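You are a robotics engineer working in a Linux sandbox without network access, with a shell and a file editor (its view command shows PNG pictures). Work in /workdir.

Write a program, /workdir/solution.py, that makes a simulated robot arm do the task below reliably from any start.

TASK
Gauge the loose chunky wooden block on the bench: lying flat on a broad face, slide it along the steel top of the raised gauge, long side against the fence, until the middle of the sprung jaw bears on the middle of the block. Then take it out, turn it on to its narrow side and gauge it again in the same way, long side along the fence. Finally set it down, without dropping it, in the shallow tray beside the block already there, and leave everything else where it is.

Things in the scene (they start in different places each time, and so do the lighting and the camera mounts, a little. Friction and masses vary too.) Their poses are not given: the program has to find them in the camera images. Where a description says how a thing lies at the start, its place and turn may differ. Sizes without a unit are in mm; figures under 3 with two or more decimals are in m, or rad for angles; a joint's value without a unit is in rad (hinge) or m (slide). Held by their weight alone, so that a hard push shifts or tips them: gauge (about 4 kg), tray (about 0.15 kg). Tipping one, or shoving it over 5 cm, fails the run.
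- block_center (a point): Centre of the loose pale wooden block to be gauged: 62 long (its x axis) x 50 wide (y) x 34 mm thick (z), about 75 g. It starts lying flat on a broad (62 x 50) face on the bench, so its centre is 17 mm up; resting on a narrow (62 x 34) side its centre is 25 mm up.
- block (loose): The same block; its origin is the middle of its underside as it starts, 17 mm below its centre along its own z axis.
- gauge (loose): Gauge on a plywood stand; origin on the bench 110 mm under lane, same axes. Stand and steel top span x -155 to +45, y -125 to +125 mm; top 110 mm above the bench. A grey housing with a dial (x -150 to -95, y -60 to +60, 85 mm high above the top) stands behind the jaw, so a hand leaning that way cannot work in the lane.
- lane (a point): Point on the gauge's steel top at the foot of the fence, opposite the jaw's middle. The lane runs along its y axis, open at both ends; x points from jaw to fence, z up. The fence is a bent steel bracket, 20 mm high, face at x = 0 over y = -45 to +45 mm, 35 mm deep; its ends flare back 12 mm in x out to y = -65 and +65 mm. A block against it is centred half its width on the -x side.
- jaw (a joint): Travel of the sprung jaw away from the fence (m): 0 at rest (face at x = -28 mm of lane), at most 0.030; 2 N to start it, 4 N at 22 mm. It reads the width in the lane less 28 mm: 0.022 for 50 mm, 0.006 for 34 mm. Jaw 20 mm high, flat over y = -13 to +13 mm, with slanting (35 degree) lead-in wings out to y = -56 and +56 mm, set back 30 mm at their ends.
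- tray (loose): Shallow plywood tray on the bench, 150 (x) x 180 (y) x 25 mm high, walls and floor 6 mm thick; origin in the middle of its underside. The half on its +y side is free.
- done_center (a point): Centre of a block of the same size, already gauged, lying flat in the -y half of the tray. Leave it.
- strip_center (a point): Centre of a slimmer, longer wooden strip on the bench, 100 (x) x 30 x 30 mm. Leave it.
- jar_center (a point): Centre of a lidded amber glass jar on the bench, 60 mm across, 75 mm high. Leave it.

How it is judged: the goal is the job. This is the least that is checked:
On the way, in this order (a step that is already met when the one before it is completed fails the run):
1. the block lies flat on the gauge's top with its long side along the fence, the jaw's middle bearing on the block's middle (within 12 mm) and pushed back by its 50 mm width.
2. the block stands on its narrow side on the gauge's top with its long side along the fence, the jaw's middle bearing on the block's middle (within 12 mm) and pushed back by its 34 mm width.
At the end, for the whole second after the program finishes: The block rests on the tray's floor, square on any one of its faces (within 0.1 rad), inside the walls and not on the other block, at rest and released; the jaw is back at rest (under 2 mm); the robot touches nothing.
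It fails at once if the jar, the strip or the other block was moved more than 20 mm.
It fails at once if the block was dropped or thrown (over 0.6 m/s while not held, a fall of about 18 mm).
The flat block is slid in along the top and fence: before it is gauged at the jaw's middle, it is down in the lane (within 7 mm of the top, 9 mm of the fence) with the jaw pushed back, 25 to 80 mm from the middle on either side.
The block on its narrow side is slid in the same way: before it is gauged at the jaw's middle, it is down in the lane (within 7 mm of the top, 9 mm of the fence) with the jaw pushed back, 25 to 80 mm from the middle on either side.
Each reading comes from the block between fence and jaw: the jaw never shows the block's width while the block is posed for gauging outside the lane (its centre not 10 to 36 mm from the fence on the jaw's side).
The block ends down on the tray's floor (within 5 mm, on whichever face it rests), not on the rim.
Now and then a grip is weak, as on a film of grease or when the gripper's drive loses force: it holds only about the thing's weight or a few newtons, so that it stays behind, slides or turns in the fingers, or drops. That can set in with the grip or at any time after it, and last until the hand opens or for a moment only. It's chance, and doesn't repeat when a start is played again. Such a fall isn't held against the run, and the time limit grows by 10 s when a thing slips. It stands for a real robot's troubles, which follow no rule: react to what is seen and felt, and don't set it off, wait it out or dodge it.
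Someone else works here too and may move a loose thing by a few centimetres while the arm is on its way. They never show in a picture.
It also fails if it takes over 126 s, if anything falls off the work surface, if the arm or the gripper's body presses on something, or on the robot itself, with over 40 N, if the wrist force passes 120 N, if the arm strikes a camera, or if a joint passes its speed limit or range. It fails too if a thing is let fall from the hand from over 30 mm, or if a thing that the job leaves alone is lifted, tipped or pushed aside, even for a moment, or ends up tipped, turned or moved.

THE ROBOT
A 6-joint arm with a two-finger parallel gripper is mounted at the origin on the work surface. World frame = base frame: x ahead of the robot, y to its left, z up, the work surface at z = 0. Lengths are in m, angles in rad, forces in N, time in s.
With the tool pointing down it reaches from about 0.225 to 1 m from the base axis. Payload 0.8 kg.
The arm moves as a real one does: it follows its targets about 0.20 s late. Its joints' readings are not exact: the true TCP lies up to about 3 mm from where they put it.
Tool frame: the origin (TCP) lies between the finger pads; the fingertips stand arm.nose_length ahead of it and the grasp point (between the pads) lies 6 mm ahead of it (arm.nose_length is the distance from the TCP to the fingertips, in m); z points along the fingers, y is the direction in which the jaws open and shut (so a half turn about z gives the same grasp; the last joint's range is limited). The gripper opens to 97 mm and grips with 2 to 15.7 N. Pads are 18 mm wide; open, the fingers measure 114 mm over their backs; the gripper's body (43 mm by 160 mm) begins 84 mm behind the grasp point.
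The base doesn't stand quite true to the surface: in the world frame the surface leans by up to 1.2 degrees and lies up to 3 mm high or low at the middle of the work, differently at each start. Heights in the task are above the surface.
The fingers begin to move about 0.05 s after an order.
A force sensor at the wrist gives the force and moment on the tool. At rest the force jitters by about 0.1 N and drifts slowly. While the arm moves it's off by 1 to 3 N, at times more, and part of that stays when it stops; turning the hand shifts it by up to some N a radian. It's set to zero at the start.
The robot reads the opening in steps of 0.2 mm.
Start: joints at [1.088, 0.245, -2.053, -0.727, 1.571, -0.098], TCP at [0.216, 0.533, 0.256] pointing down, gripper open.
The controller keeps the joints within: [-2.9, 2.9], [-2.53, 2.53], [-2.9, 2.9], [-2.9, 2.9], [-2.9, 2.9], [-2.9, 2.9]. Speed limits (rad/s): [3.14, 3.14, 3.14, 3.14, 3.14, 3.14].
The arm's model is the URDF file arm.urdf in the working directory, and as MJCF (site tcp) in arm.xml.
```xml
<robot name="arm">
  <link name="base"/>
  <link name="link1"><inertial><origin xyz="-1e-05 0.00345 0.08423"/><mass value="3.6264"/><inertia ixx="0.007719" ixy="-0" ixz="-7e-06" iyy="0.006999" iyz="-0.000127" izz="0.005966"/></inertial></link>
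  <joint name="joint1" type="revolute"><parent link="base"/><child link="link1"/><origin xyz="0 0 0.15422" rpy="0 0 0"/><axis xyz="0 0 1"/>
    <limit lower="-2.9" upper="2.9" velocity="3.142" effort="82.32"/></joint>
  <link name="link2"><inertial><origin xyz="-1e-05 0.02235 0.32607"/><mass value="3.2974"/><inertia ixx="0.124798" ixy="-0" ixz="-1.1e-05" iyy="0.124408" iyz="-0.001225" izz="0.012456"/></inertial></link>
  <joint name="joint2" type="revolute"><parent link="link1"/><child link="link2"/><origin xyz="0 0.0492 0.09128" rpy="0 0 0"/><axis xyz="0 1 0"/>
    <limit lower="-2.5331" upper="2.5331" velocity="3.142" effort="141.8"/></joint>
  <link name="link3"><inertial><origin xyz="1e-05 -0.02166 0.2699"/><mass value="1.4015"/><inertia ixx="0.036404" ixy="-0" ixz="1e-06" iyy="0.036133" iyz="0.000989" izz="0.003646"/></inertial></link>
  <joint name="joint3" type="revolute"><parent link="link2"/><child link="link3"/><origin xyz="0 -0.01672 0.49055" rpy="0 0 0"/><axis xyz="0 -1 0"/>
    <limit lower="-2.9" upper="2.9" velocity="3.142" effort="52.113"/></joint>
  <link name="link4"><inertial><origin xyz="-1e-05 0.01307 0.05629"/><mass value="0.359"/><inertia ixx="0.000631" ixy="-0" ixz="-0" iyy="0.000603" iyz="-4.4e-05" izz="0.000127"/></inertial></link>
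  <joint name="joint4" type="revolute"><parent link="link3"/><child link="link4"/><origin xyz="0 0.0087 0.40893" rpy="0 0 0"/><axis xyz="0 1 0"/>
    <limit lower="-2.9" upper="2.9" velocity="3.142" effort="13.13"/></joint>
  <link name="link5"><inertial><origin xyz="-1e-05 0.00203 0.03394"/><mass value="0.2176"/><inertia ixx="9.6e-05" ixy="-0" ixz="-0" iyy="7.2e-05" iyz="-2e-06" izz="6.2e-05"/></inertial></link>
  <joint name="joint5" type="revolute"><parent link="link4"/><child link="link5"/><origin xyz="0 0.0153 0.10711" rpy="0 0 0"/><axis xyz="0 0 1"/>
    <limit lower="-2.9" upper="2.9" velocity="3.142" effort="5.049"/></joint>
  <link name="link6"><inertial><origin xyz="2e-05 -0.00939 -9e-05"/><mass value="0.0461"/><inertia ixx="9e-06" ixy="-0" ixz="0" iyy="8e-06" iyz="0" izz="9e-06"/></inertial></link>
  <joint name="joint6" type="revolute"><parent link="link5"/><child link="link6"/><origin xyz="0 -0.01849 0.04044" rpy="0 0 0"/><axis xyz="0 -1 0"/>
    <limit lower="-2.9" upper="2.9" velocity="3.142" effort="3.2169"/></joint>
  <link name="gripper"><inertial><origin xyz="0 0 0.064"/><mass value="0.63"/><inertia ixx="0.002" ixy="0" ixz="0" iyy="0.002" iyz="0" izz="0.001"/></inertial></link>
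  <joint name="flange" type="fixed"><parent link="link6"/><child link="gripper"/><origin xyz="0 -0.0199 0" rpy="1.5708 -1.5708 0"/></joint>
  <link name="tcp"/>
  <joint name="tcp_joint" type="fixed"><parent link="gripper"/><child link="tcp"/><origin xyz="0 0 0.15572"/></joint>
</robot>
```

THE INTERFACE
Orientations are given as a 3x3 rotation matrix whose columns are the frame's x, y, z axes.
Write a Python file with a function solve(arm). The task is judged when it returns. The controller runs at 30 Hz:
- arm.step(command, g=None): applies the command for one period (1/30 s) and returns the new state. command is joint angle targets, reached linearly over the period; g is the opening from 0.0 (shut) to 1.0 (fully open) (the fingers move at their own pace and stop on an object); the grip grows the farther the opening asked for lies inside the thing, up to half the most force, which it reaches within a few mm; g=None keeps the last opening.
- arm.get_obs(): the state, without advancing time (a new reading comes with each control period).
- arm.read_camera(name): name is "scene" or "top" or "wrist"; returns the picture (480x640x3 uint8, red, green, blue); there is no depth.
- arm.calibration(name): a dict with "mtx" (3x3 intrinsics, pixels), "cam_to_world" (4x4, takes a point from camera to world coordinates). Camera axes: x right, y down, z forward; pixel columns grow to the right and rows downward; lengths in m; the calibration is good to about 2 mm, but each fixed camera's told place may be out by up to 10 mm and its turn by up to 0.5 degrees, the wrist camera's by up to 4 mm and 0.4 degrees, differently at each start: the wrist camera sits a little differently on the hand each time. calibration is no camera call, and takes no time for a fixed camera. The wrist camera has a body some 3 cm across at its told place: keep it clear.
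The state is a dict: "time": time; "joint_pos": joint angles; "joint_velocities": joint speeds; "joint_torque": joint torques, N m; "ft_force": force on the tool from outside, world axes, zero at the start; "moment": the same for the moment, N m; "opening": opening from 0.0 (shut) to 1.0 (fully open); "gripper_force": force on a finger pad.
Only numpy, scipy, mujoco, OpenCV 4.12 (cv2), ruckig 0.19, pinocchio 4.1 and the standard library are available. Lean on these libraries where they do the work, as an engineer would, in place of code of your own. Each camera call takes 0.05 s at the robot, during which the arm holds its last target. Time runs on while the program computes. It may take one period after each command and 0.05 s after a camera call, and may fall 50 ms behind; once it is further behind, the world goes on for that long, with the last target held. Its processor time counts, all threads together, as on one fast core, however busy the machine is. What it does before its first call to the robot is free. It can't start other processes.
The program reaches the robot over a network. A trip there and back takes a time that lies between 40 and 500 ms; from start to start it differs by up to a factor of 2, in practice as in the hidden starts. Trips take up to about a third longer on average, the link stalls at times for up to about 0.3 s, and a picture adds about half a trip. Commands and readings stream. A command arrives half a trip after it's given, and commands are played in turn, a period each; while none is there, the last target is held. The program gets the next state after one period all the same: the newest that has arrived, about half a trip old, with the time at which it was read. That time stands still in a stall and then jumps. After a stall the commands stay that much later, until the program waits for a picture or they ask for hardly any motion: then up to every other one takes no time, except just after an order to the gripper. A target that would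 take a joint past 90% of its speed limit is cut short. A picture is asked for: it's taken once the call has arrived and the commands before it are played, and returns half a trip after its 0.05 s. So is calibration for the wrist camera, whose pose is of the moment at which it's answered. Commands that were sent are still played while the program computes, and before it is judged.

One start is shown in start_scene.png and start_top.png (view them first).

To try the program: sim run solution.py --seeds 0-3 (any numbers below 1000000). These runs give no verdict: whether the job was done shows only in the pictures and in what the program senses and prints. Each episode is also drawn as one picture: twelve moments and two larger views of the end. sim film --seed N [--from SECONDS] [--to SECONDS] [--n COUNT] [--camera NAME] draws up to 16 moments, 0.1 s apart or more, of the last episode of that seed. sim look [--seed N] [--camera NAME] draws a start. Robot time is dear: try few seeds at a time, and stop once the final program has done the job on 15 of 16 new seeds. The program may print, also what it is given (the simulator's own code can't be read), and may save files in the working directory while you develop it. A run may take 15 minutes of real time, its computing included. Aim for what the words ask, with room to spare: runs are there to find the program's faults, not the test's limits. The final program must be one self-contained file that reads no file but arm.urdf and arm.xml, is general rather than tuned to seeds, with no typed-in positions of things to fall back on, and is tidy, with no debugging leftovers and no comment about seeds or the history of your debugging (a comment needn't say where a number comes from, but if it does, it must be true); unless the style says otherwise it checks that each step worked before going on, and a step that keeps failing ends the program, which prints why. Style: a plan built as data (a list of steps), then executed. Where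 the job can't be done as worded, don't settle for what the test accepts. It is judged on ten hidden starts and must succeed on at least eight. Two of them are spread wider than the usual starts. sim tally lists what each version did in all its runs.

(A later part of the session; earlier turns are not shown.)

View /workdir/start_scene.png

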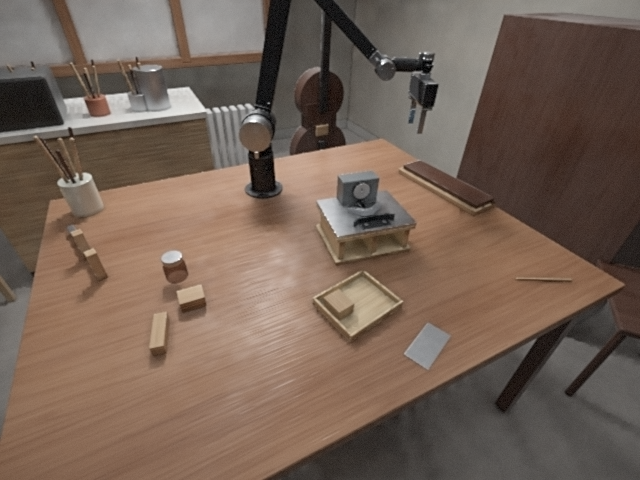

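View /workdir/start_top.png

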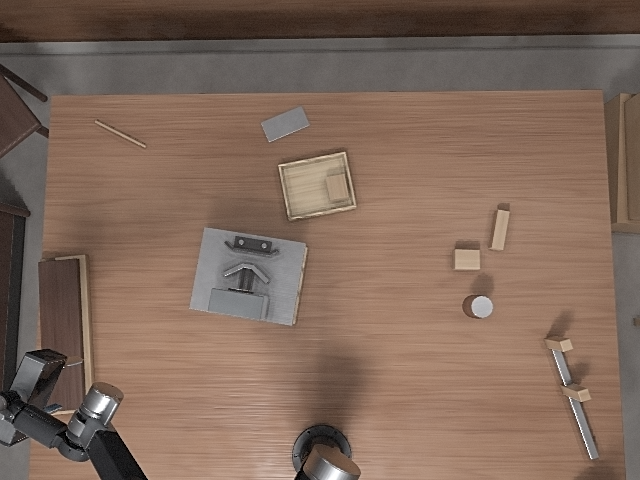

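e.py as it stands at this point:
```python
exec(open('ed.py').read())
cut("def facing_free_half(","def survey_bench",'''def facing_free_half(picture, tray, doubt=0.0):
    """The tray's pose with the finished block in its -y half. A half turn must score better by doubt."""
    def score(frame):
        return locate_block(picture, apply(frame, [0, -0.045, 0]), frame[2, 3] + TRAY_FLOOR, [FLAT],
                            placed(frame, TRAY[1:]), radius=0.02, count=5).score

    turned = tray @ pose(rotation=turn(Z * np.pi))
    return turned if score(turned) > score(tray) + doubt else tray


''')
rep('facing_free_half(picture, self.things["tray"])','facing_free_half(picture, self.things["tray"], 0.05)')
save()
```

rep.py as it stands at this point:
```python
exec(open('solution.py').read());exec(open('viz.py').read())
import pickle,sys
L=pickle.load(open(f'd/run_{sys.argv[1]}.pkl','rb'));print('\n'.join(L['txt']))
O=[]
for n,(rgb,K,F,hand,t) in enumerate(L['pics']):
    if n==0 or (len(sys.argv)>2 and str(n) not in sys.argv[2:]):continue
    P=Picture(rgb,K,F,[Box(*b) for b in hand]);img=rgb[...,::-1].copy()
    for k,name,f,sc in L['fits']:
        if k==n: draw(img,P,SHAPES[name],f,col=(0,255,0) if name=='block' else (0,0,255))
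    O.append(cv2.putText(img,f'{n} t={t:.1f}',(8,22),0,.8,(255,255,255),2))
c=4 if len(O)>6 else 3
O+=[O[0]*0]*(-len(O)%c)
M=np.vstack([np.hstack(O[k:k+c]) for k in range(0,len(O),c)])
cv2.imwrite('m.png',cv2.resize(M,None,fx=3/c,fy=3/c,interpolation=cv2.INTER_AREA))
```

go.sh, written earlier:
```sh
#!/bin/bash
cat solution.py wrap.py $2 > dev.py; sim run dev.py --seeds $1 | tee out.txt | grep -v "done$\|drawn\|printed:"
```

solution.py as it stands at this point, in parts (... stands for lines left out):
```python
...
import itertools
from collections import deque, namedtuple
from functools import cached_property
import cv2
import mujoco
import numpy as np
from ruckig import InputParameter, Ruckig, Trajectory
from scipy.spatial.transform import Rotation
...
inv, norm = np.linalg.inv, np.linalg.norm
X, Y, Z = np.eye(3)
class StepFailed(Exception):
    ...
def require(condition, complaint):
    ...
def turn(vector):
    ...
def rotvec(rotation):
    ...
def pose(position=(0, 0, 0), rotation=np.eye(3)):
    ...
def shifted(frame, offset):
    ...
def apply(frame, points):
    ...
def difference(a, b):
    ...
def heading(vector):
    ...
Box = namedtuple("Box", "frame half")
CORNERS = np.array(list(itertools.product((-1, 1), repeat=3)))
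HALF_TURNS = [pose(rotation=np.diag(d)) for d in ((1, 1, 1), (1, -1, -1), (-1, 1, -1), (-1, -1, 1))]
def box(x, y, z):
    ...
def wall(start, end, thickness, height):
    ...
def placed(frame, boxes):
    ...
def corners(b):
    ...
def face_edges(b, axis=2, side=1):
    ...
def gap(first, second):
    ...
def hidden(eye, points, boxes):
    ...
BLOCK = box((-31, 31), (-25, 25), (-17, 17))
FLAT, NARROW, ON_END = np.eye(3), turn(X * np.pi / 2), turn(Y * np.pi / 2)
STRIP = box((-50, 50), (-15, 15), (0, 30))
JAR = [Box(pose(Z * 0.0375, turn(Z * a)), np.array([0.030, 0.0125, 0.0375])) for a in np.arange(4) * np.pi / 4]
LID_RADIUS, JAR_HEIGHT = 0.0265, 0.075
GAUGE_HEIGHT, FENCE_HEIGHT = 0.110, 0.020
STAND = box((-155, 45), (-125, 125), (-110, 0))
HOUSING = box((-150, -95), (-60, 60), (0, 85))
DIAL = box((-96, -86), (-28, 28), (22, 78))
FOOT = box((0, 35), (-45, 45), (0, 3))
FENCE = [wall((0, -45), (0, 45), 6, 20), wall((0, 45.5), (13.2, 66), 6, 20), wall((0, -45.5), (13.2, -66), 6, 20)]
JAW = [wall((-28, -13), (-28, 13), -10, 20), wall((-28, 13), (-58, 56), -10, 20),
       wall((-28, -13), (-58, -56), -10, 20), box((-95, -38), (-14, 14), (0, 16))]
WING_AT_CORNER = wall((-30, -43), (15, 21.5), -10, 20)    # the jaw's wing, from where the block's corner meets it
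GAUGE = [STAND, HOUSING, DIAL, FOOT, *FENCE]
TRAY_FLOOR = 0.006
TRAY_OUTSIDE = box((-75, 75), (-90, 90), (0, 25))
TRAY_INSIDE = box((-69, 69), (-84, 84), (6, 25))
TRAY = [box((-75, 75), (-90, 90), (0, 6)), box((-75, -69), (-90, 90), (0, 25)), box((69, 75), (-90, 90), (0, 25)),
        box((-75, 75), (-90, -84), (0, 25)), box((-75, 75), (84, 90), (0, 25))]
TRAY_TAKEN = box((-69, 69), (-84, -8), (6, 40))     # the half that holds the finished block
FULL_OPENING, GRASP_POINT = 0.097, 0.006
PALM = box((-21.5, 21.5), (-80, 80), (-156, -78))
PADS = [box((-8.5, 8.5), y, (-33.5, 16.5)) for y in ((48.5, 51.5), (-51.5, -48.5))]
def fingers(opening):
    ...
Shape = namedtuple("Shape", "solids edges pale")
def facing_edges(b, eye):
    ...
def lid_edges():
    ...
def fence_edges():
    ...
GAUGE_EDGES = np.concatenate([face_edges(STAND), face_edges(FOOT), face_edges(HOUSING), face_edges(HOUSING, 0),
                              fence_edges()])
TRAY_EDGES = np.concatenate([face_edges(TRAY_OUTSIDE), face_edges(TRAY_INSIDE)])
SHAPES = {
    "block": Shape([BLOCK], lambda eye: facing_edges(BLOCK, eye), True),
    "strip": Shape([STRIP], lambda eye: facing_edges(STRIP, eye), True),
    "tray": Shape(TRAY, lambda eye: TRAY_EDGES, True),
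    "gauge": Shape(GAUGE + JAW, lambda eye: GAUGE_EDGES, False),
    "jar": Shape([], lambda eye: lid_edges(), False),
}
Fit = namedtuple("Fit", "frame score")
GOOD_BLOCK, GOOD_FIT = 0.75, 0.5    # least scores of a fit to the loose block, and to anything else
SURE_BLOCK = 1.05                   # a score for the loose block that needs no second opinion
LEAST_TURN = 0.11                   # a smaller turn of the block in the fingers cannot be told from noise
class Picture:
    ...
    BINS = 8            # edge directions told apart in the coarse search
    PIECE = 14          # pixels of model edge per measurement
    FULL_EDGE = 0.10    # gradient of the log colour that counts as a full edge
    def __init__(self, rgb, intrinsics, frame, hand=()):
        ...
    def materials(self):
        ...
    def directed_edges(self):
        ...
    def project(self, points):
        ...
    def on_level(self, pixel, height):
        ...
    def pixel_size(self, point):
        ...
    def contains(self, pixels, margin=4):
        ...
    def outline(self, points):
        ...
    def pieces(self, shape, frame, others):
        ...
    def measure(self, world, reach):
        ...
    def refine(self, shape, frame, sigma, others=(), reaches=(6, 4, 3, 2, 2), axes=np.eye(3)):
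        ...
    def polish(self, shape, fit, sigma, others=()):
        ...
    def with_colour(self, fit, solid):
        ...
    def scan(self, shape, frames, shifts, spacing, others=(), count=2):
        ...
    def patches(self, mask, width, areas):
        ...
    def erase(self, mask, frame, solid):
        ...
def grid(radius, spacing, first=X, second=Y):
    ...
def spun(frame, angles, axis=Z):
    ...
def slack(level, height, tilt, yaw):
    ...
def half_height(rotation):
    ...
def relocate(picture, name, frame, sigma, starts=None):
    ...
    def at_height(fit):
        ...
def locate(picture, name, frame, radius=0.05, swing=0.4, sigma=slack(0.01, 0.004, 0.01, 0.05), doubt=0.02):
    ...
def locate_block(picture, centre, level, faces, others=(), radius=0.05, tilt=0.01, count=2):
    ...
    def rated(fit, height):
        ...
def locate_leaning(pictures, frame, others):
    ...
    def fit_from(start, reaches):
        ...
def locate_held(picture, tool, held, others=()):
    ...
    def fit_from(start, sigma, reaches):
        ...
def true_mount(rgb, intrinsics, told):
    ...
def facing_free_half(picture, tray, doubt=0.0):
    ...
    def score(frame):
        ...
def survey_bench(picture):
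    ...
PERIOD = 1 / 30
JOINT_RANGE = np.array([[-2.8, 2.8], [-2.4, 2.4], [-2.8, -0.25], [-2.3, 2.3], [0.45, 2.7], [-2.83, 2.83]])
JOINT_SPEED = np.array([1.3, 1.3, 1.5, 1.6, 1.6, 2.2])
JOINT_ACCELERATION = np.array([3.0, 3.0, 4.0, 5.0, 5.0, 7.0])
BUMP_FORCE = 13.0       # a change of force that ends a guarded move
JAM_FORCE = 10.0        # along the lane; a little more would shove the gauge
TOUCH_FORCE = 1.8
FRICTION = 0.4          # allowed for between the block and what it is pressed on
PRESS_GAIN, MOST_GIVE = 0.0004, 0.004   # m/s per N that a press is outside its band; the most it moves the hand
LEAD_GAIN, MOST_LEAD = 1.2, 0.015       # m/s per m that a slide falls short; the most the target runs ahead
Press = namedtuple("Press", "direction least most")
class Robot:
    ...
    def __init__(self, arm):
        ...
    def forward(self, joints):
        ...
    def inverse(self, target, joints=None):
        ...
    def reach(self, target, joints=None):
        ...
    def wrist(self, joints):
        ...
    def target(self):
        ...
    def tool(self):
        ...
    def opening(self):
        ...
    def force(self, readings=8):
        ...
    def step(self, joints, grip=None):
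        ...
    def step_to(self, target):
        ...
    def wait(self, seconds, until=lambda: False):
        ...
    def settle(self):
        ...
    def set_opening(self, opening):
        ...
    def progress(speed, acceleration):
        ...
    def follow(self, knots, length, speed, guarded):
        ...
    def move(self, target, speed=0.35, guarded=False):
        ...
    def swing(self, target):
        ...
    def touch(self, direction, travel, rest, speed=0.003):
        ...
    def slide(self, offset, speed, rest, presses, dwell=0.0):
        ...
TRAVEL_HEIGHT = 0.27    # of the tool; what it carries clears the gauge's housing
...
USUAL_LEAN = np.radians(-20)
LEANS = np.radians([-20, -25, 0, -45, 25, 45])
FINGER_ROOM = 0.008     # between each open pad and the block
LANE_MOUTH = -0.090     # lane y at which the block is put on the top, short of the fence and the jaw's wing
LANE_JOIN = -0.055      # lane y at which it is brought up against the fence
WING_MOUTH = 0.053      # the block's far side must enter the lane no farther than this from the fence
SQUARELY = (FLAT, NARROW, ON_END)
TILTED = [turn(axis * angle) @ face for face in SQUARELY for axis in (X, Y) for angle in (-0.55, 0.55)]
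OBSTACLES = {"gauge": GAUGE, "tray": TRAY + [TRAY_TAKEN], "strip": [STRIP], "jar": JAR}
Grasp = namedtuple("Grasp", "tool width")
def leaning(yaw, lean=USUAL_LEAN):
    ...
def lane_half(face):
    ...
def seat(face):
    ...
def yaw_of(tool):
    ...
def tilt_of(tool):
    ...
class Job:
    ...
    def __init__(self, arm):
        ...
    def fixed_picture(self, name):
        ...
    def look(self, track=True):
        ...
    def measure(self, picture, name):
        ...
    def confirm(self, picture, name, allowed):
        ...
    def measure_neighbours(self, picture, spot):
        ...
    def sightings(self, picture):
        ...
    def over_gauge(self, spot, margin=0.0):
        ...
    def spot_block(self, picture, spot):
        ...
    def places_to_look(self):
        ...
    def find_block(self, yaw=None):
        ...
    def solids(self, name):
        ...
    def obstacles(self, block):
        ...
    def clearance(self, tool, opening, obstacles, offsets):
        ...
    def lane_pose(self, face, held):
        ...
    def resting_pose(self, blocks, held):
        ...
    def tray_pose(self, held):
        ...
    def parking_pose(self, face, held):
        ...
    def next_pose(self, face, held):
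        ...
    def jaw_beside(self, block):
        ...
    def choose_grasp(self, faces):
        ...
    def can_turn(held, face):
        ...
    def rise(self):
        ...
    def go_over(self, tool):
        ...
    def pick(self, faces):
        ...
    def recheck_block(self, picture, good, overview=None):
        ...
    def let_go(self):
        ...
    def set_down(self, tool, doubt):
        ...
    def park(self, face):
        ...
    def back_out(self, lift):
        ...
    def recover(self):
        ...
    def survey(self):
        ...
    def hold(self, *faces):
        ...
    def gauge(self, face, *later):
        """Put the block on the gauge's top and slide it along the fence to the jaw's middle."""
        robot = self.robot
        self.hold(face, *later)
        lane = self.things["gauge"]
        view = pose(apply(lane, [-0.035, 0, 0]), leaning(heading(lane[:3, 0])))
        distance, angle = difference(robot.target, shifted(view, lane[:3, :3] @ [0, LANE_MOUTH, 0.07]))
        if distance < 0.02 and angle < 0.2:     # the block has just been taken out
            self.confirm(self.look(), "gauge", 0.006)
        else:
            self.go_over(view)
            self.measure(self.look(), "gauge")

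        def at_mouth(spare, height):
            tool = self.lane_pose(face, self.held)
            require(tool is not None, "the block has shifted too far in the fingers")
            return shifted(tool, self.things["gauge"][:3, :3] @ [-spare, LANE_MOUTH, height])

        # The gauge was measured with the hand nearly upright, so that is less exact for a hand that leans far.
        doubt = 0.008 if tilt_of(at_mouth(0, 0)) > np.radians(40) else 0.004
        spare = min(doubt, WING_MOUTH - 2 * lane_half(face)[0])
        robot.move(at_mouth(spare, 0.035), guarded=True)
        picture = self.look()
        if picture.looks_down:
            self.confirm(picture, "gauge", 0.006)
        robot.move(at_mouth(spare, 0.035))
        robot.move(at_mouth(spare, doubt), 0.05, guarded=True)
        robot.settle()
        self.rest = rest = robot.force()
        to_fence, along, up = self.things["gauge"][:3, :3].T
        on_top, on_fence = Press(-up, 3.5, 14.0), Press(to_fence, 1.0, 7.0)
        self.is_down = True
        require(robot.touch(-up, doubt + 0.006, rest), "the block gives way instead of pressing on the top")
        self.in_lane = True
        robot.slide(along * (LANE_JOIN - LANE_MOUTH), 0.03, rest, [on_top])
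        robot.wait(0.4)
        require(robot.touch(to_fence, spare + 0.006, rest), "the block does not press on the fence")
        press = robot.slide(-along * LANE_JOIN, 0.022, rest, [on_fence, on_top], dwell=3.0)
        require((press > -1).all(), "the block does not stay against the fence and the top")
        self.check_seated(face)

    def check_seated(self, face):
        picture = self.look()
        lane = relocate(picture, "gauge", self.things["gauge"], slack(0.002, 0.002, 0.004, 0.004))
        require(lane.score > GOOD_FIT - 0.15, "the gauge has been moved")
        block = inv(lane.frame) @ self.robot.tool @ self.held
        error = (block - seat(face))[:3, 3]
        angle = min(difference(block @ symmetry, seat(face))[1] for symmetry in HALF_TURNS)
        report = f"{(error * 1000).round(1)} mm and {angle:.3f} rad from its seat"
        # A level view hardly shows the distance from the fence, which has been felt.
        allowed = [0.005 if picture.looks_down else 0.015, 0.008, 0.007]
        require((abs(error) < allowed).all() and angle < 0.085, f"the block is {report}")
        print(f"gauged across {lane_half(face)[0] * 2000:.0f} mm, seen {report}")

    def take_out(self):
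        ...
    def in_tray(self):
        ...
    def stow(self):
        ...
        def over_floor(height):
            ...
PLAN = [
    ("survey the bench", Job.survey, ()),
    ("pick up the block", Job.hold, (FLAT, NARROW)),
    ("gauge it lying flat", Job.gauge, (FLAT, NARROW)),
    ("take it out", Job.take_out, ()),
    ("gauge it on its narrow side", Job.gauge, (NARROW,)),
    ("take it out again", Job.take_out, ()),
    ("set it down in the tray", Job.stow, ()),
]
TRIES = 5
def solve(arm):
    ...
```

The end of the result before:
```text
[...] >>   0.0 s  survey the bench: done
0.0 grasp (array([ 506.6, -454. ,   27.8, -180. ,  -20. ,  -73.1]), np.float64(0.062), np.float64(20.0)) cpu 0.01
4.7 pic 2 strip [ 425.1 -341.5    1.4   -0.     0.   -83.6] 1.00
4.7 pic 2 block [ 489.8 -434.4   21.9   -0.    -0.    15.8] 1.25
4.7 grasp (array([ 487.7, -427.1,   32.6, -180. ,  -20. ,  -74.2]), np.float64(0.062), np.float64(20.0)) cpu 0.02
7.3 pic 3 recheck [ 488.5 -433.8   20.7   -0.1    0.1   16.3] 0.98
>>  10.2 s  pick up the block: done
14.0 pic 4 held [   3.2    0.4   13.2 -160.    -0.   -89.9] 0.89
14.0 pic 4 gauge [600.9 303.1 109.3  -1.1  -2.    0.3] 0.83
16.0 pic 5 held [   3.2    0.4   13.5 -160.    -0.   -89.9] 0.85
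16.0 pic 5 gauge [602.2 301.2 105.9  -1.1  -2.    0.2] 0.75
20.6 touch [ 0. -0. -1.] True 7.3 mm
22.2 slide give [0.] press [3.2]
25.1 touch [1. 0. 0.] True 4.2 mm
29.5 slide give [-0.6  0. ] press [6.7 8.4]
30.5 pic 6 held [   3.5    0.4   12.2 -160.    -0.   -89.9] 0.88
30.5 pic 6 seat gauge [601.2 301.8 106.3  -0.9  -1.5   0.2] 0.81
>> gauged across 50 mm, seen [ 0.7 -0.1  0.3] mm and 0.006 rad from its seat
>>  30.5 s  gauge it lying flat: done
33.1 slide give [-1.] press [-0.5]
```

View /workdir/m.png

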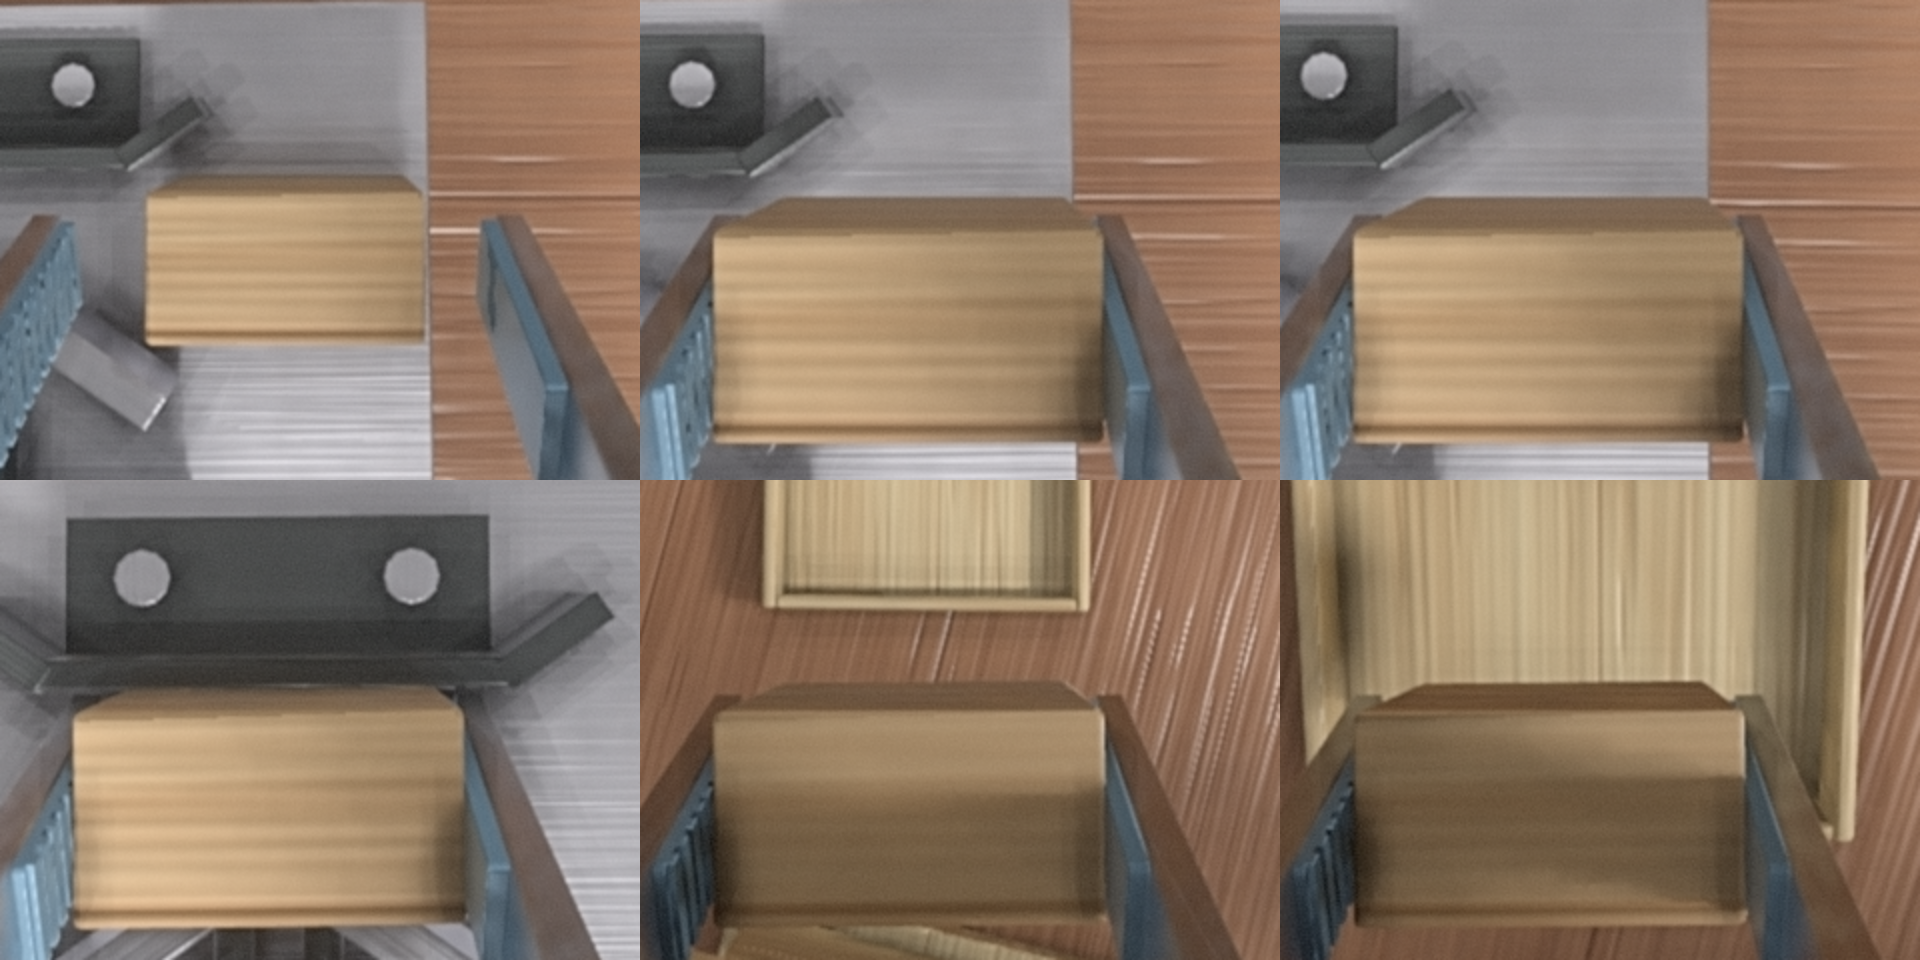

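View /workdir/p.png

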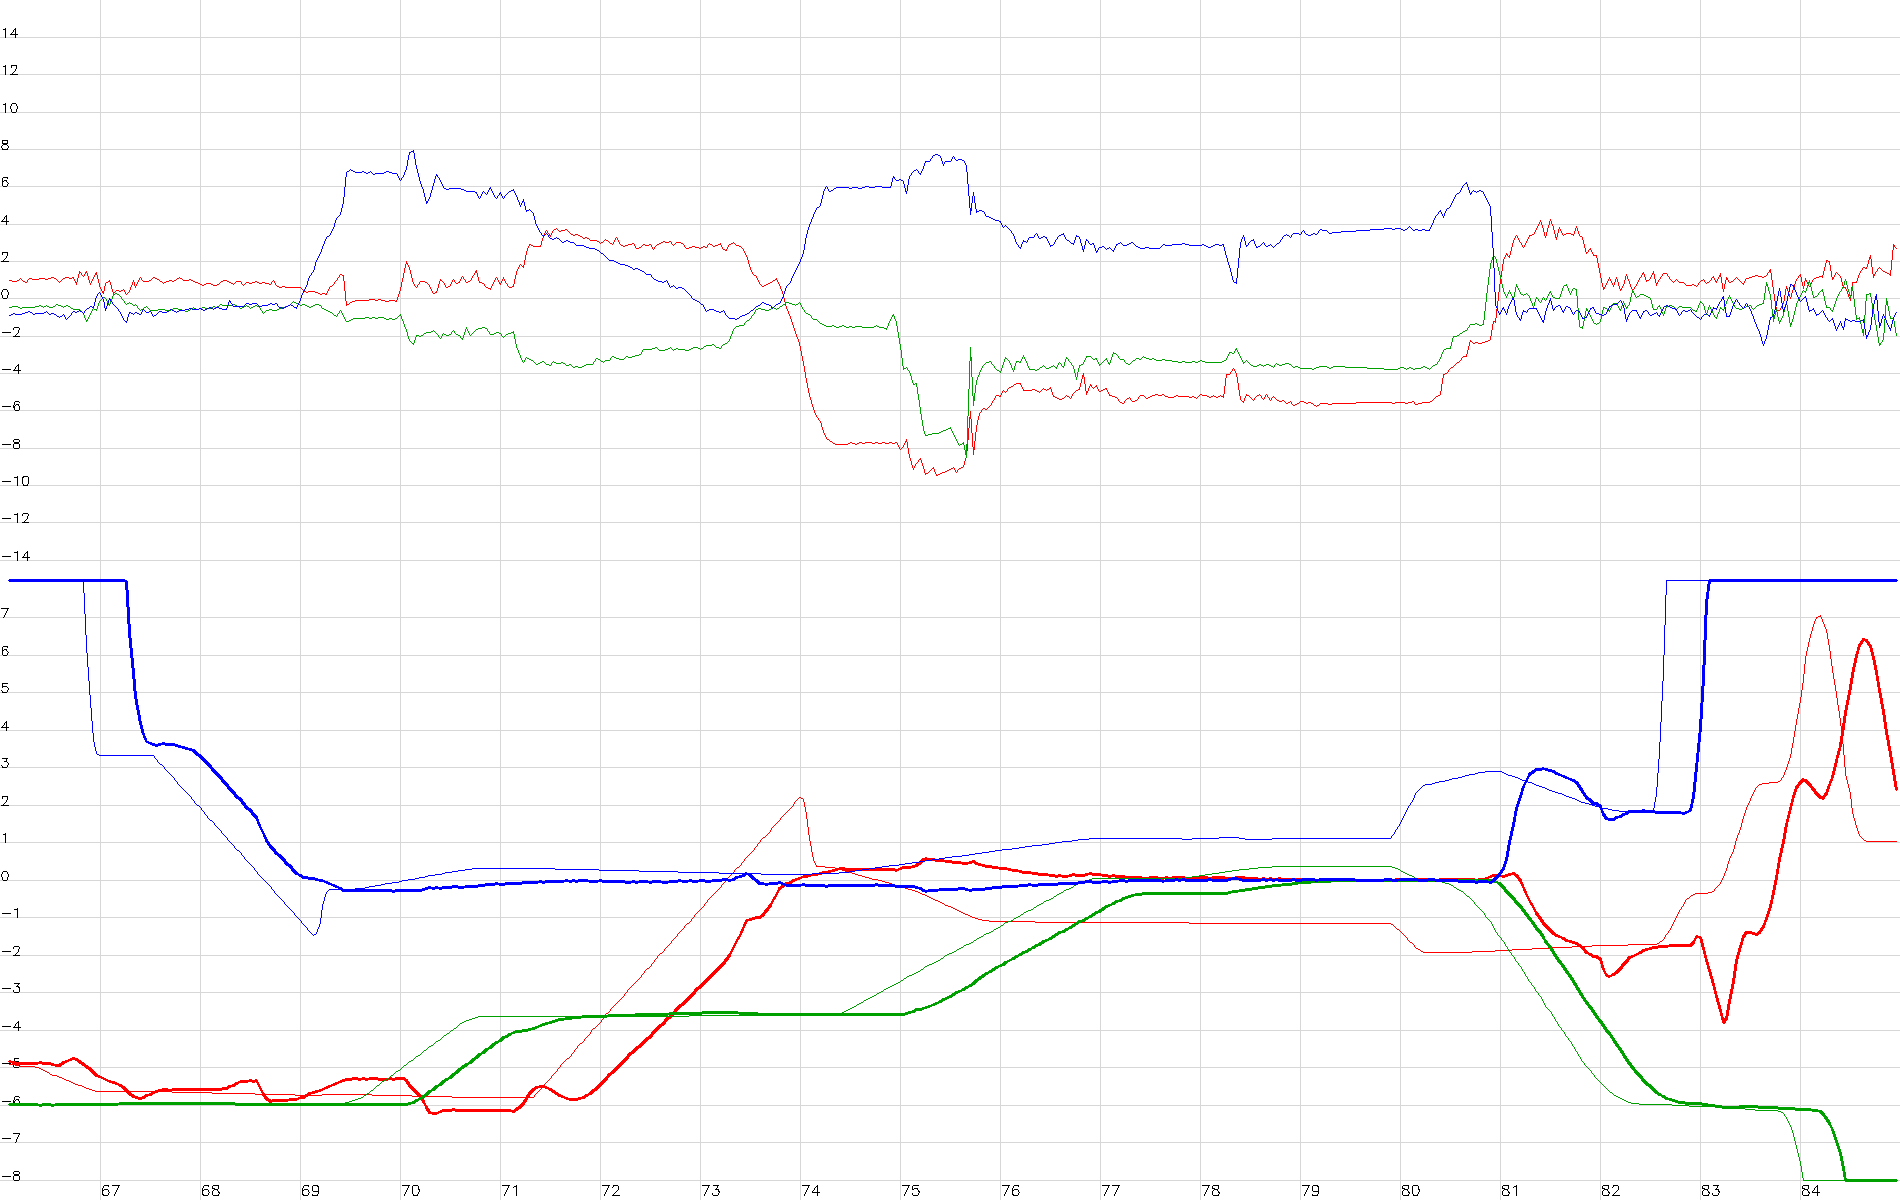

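```bash
cd /workdir && cat > e.py <<'EOF'
exec(open('ed.py').read())
rep("np.radians(40) else 0.004","np.radians(40) else 0.005")
rep("robot.touch(-up, doubt + 0.006, rest)","robot.touch(-up, 2 * doubt + 0.003, rest)")
rep('''        self.rest = rest = robot.force()
        to_fence, along, up''','''
        self.rest = rest = robot.force()
        to_fence, along, up''')
rep('''    def check_seated(self, face):
''','''    def check_seated(self, face):
        """Check by sight that the block is square in the lane at the jaw's middle."""
''')
save()
EOF
python e.py; awk 'length>120{print FNR": "length}' solution.py; sed -n 1120,1215p solution.py; sim run solution.py --seeds 200-203 | tee v1.txt
```

```text
        robot = self.robot
        if self.in_lane and robot.gripped:
            self.back_out(0.0005)       # let go in the lane, it would be pushed out by the jaw
            robot.wait(0.3)
        if self.held is not None and (self.is_down or robot.gripped is None):
            self.let_go()
        elif self.held is None:
            robot.set_opening(max(robot.opening, self.width + 2 * FINGER_ROOM))
            robot.wait(0.3)
        self.rise()

    # ---- the steps

    def survey(self):
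        """Correct the wrist camera's mount, and find everything in the top picture."""
        calibration = self.arm.calibration("wrist")
        told = inv(self.robot.tool) @ calibration["cam_to_world"]
        self.intrinsics = calibration["mtx"]
        fit = true_mount(self.arm.read_camera("wrist"), self.intrinsics, told)
        require(fit.score > GOOD_FIT, "the pads are not seen in the wrist picture")
        self.mount = fit.frame
        self.things, self.block = survey_bench(self.fixed_picture("top"))

    def hold(self, *faces):
        """Get the block into the hand in a way that serves for the first of the faces, and if it can be for all."""
        for _ in range(3):
            if self.held is None:
                self.pick(faces)
            if self.next_pose(faces[0], self.held) is not None:
                return
            print("this hold will not do; putting the block down to take another")
            self.park(faces[0])
        raise StepFailed("no hold on the block serves")

    def gauge(self, face, *later):
        """Put the block on the gauge's top and slide it along the fence to the jaw's middle."""
        robot = self.robot
        self.hold(face, *later)
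        lane = self.things["gauge"]
        view = pose(apply(lane, [-0.035, 0, 0]), leaning(heading(lane[:3, 0])))
        distance, angle = difference(robot.target, shifted(view, lane[:3, :3] @ [0, LANE_MOUTH, 0.07]))
        if distance < 0.02 and angle < 0.2:     # the block has just been taken out
            self.confirm(self.look(), "gauge", 0.006)
        else:
            self.go_over(view)
            self.measure(self.look(), "gauge")

        def at_mouth(spare, height):
            tool = self.lane_pose(face, self.held)
            require(tool is not None, "the block has shifted too far in the fingers")
            return shifted(tool, self.things["gauge"][:3, :3] @ [-spare, LANE_MOUTH, height])

        # The gauge was measured with the hand nearly upright, so that is less exact for a hand that leans far.
        doubt = 0.008 if tilt_of(at_mouth(0, 0)) > np.radians(40) else 0.005
        spare = min(doubt, WING_MOUTH - 2 * lane_half(face)[0])
        robot.move(at_mouth(spare, 0.035), guarded=True)
        picture = self.look()
        if picture.looks_down:
            self.confirm(picture, "gauge", 0.006)
        robot.move(at_mouth(spare, 0.035))
        robot.move(at_mouth(spare, doubt), 0.05, guarded=True)
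        robot.settle()

        self.rest = rest = robot.force()
        to_fence, along, up = self.things["gauge"][:3, :3].T
        on_top, on_fence = Press(-up, 3.5, 14.0), Press(to_fence, 1.0, 7.0)
        self.is_down = True
        require(robot.touch(-up, 2 * doubt + 0.003, rest), "the block gives way instead of pressing on the top")
        self.in_lane = True
        robot.slide(along * (LANE_JOIN - LANE_MOUTH), 0.03, rest, [on_top])
        robot.wait(0.4)
        require(robot.touch(to_fence, spare + 0.006, rest), "the block does not press on the fence")
        press = robot.slide(-along * LANE_JOIN, 0.022, rest, [on_fence, on_top], dwell=3.0)
        require((press > -1).all(), "the block does not stay against the fence and the top")
        self.check_seated(face)

    def check_seated(self, face):
        """Check by sight that the block is square in the lane at the jaw's middle."""
        picture = self.look()
        lane = relocate(picture, "gauge", self.things["gauge"], slack(0.002, 0.002, 0.004, 0.004))
        require(lane.score > GOOD_FIT - 0.15, "the gauge has been moved")
        block = inv(lane.frame) @ self.robot.tool @ self.held
        error = (block - seat(face))[:3, 3]
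        angle = min(difference(block @ symmetry, seat(face))[1] for symmetry in HALF_TURNS)
        report = f"{(error * 1000).round(1)} mm and {angle:.3f} rad from its seat"
        # A level view hardly shows the distance from the fence, which has been felt.
        allowed = [0.005 if picture.looks_down else 0.015, 0.008, 0.007]
        require((abs(error) < allowed).all() and angle < 0.085, f"the block is {report}")
        print(f"gauged across {lane_half(face)[0] * 2000:.0f} mm, seen {report}")

    def take_out(self):
        """Slide the block back out of the lane and lift it off the top."""
        if self.held is None:
            return      # it was let go after a slip; the next step picks it up
        self.back_out(0.0025)
        self.is_down = False
seed 200: ran (76.3 s, 1.74 s of it while the program computed)
  peaks (forces smoothed over 0.04 s; joint_speed as a share of its limit): {'wrist_N': 18.18, 'joint_speed': 0.57}
  printed:
      0.0 s  survey the bench: done
     10.5 s  pick up the block: done
    gauged across 50 mm, seen [0.8 0.4 1.7] mm and 0.008 rad from its seat
     31.9 s  gauge it lying flat: done
     35.2 s  take it out: done
    gauged across 34 mm, seen [-0.9  1.7 -1.9] mm and 0.019 rad from its seat
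     56.8 s  gauge it on its narrow side: done
     60.0 s  take it out again: done
     74.7 s  set it down in the tray: done
seed 201: ran (85.17 s, 3.42 s of it while the program computed)
  peaks (forces smoothed over 0.04 s; joint_speed as a share of its limit): {'wrist_N': 17.78, 'joint_speed': 0.69}
  printed:
      0.0 s  survey the bench: done
      9.9 s  pick up the block: done
    gauged across 50 mm, seen [-0.1 -0.6 -0.6] mm and 0.004 rad from its seat
     27.6 s  gauge it lying flat: done
     30.8 s  take it out: done
    gauged across 34 mm, seen [-2.3  0.3  0.9] mm and 0.028 rad from its seat
     51.9 s  gauge it on its narrow side: done
     55.2 s  take it out again: done
     70.0 s  set it down in the tray: the block is not resting in the tray
    the block is not where it was; looking for it with the fixed cameras
     83.3 s  set it down in the tray: done
seed 202: ran (74.01 s, 1.52 s of it while the program computed)
  peaks (forces smoothed over 0.04 s; joint_speed as a share of its limit): {'wrist_N': 15.94, 'joint_speed': 0.63}
  printed:
      0.0 s  survey the bench: done
      9.8 s  pick up the block: done
    gauged across 50 mm, seen [ 0.9 -1.4  1.1] mm and 0.009 rad from its seat
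     30.1 s  gauge it lying flat: done
     33.4 s  take it out: done
    gauged across 34 mm, seen [-2.3 -0.   1.7] mm and 0.011 rad from its seat
     54.4 s  gauge it on its narrow side: done
     57.5 s  take it out again: done
     72.5 s  set it down in the tray: done
seed 203: ran (70.0 s, 1.74 s of it while the program computed)
  peaks (forces smoothed over 0.04 s; joint_speed as a share of its limit): {'wrist_N': 14.66, 'joint_speed': 0.69}; upsets: ['block was moved 23 mm at 5.8 s']
  printed:
      0.0 s  survey the bench: done
     11.3 s  pick up the block: done
    gauged across 50 mm, seen [-0.1  0.4 -0.9] mm and 0.005 rad from its seat
     29.2 s  gauge it lying flat: done
     32.3 s  take it out: done
    gauged across 34 mm, seen [-2.9  0.6  1.5] mm and 0.018 rad from its seat
     50.7 s  gauge it on its narrow side: done
     53.8 s  take it out again: done
     68.5 s  set it down in the tray: done
seed 200 drawn, picture: /workdir/pics/film_52_200.png
seed 201 drawn, picture: /workdir/pics/film_52_201.png
seed 202 drawn, picture: /workdir/pics/film_52_202.png
seed 203 drawn, picture: /workdir/pics/film_52_203.png
4 run
```

View /workdir/pics/film_52_201.png

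```bash
cd /workdir && sim film --seed 201 --from 60 --to 85 --n 16 --camera wrist
```

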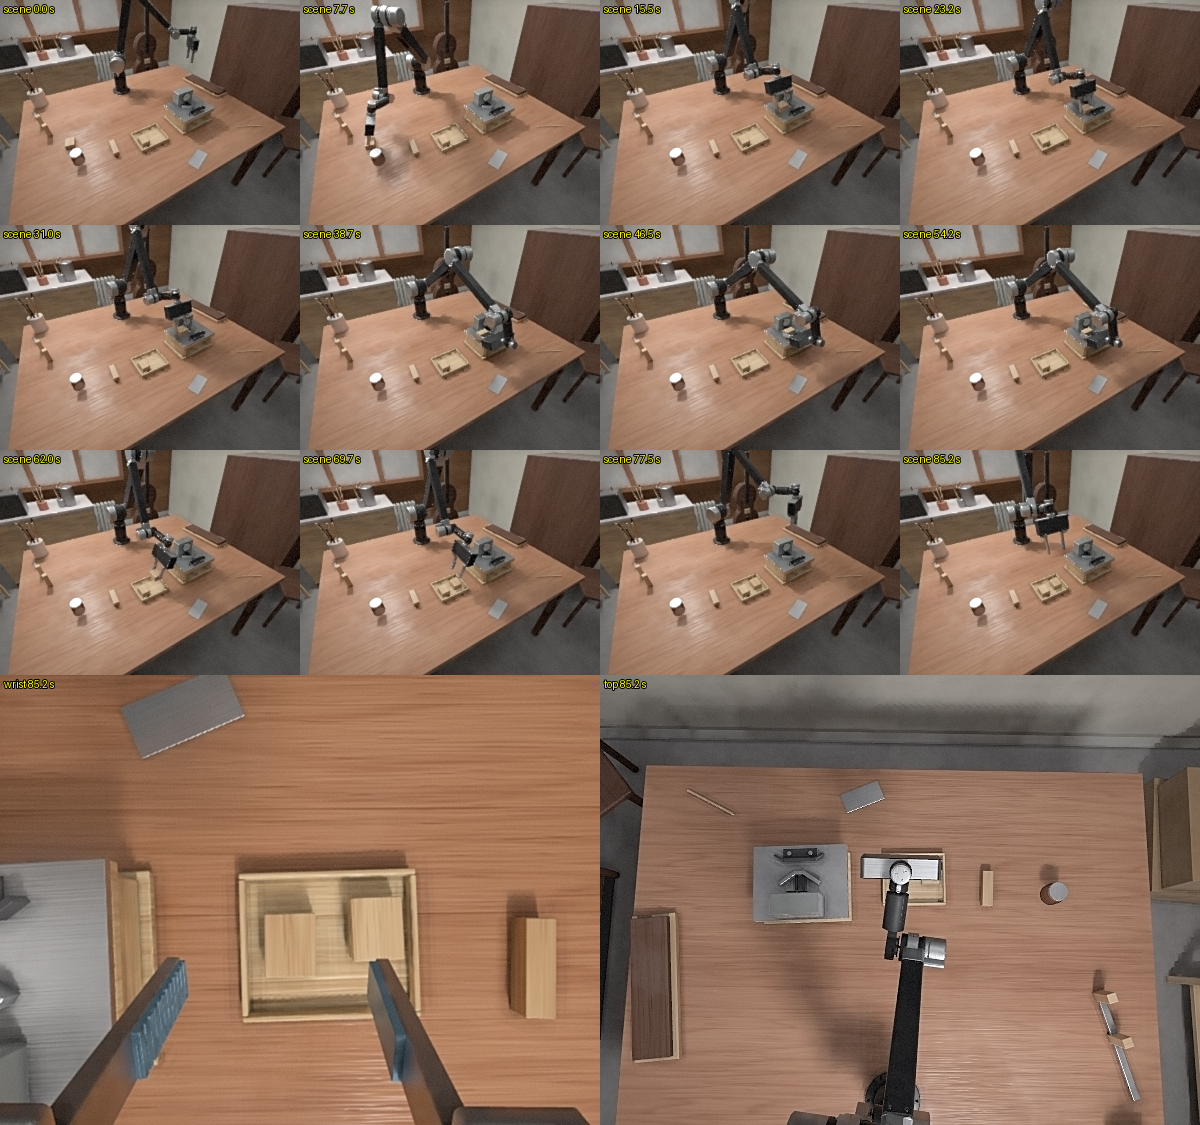

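```text
picture: /workdir/pics/part_0_201.png
```

View /workdir/pics/part_0_201.png

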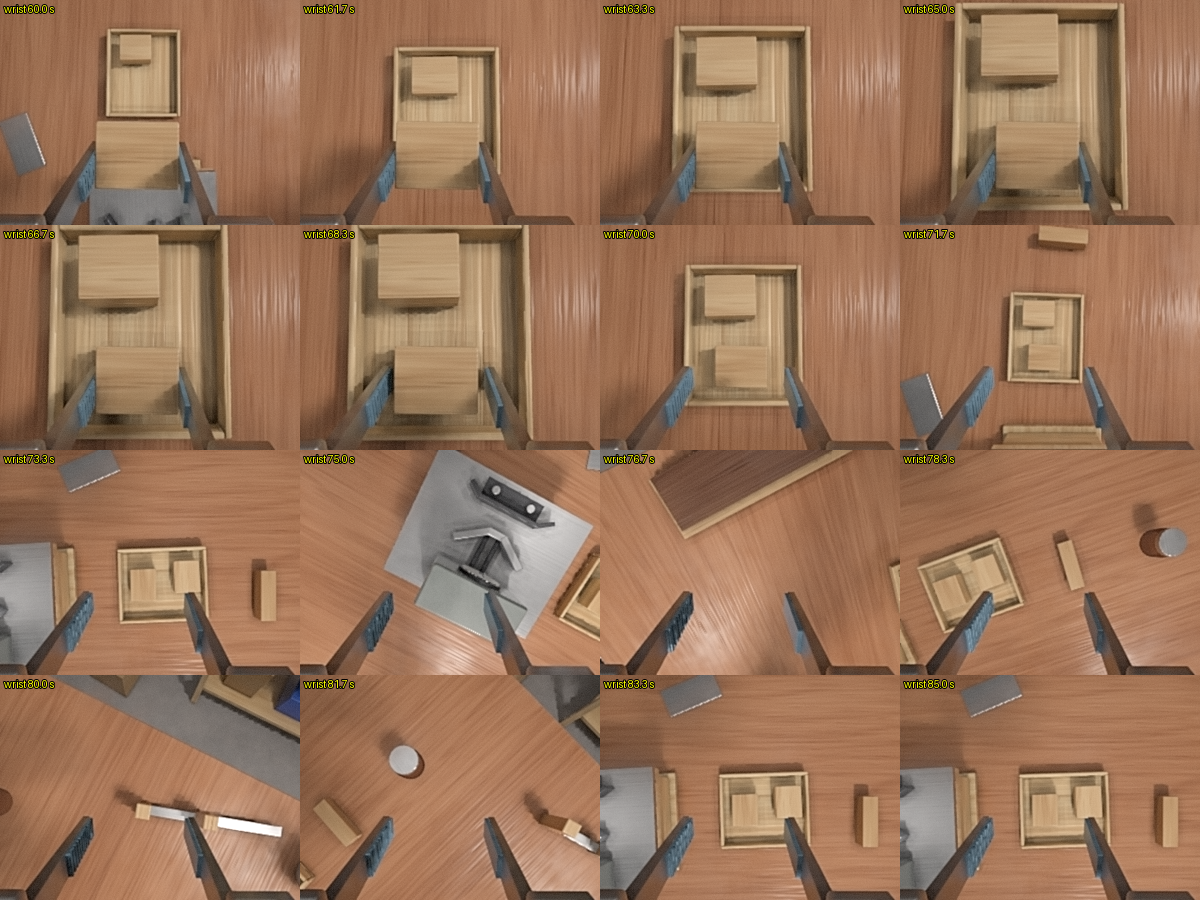

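```bash
cd /workdir && ./go.sh 201; python rep.py $(grep -o "log [0-9]*" out.txt | cut -c5-) 10 11 12 13 14 15| tail -22
```

View /workdir/m.png

```text
seed 201: ran (85.7 s, 3.47 s of it while the program computed)
  peaks (forces smoothed over 0.04 s; joint_speed as a share of its limit): {'wrist_N': 17.18, 'joint_speed': 0.69}
    log 016528
    gauged across 50 mm, seen [ 0.3 -0.4 -0.3] mm and 0.002 rad from its seat
    gauged across 34 mm, seen [0.2 0.4 0.8] mm and 0.034 rad from its seat
     70.4 s  set it down in the tray: the block is not resting in the tray
    the block is not where it was; looking for it with the fixed cameras
1 run
>>  55.8 s  take it out again: done
60.4 pic 10 held [  2.3   0.9  11.5 160.    0.   90.1] 0.89
60.4 pic 10 tray [610.5 -54.   -2.3  -0.2  -0.6   0.3] 0.92
60.4 pic 10 block [588.7   5.3  19.5  -0.   -0.    1. ] 0.54
60.4 pic 10 block [ 625.7 -100.8   20.4   -0.     0.  -178.9] 0.97
63.1 pic 11 tray [609.8 -53.4  -4.9  -0.1  -0.7   0.4] 0.85
67.6 touch [-0. -0. -1.] True 8.7 mm
70.4 pic 12 recheck [ 608.8  -18.2   37.2    0.3    0.9 -179.3] 0.67
>>  70.4 s  set it down in the tray: the block is not resting in the tray
73.7 pic 13 tray [610.1 -54.7  -4.8  -0.2  -0.7   0.5] 0.93
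73.7 pic 13 block [ 562.3   -2.4   30.8 -118.7   90.    62. ] 0.73
73.7 pic 13 block [ 611.5    3.7   28.2  -50.2    1.3 -179.7] 0.77
>> the block is not where it was; looking for it with the fixed cameras
80.2 pic 15 block [ 273.3 -584.6   30.6  -78.4   90.    16.1] 0.55
80.2 pic 15 block [ 273.3 -584.5   30.7  -82.7   90.    12.1] 0.55
80.2 pic 15 block [ 171.  -615.7   18.3  -46.5   90.    60.3] 0.60
80.2 pic 15 block [ 293.2 -577.7   36.5  -76.7   52.7   26.8] 0.44
80.2 pic 15 block [ 287.2 -575.    29.4  -62.8   58.2   40.4] 0.44
83.7 pic 16 tray [611.6 -54.3  -2.3  -0.1  -0.9   0.5] 0.94
83.7 pic 16 block [563.1   4.   30.9 136.1  90.  -43.2] 0.81
83.7 pic 16 block [ 612.6    4.5   27.6  -50.     0.5 -179.5] 0.77
>>  83.7 s  set it down in the tray: done
```

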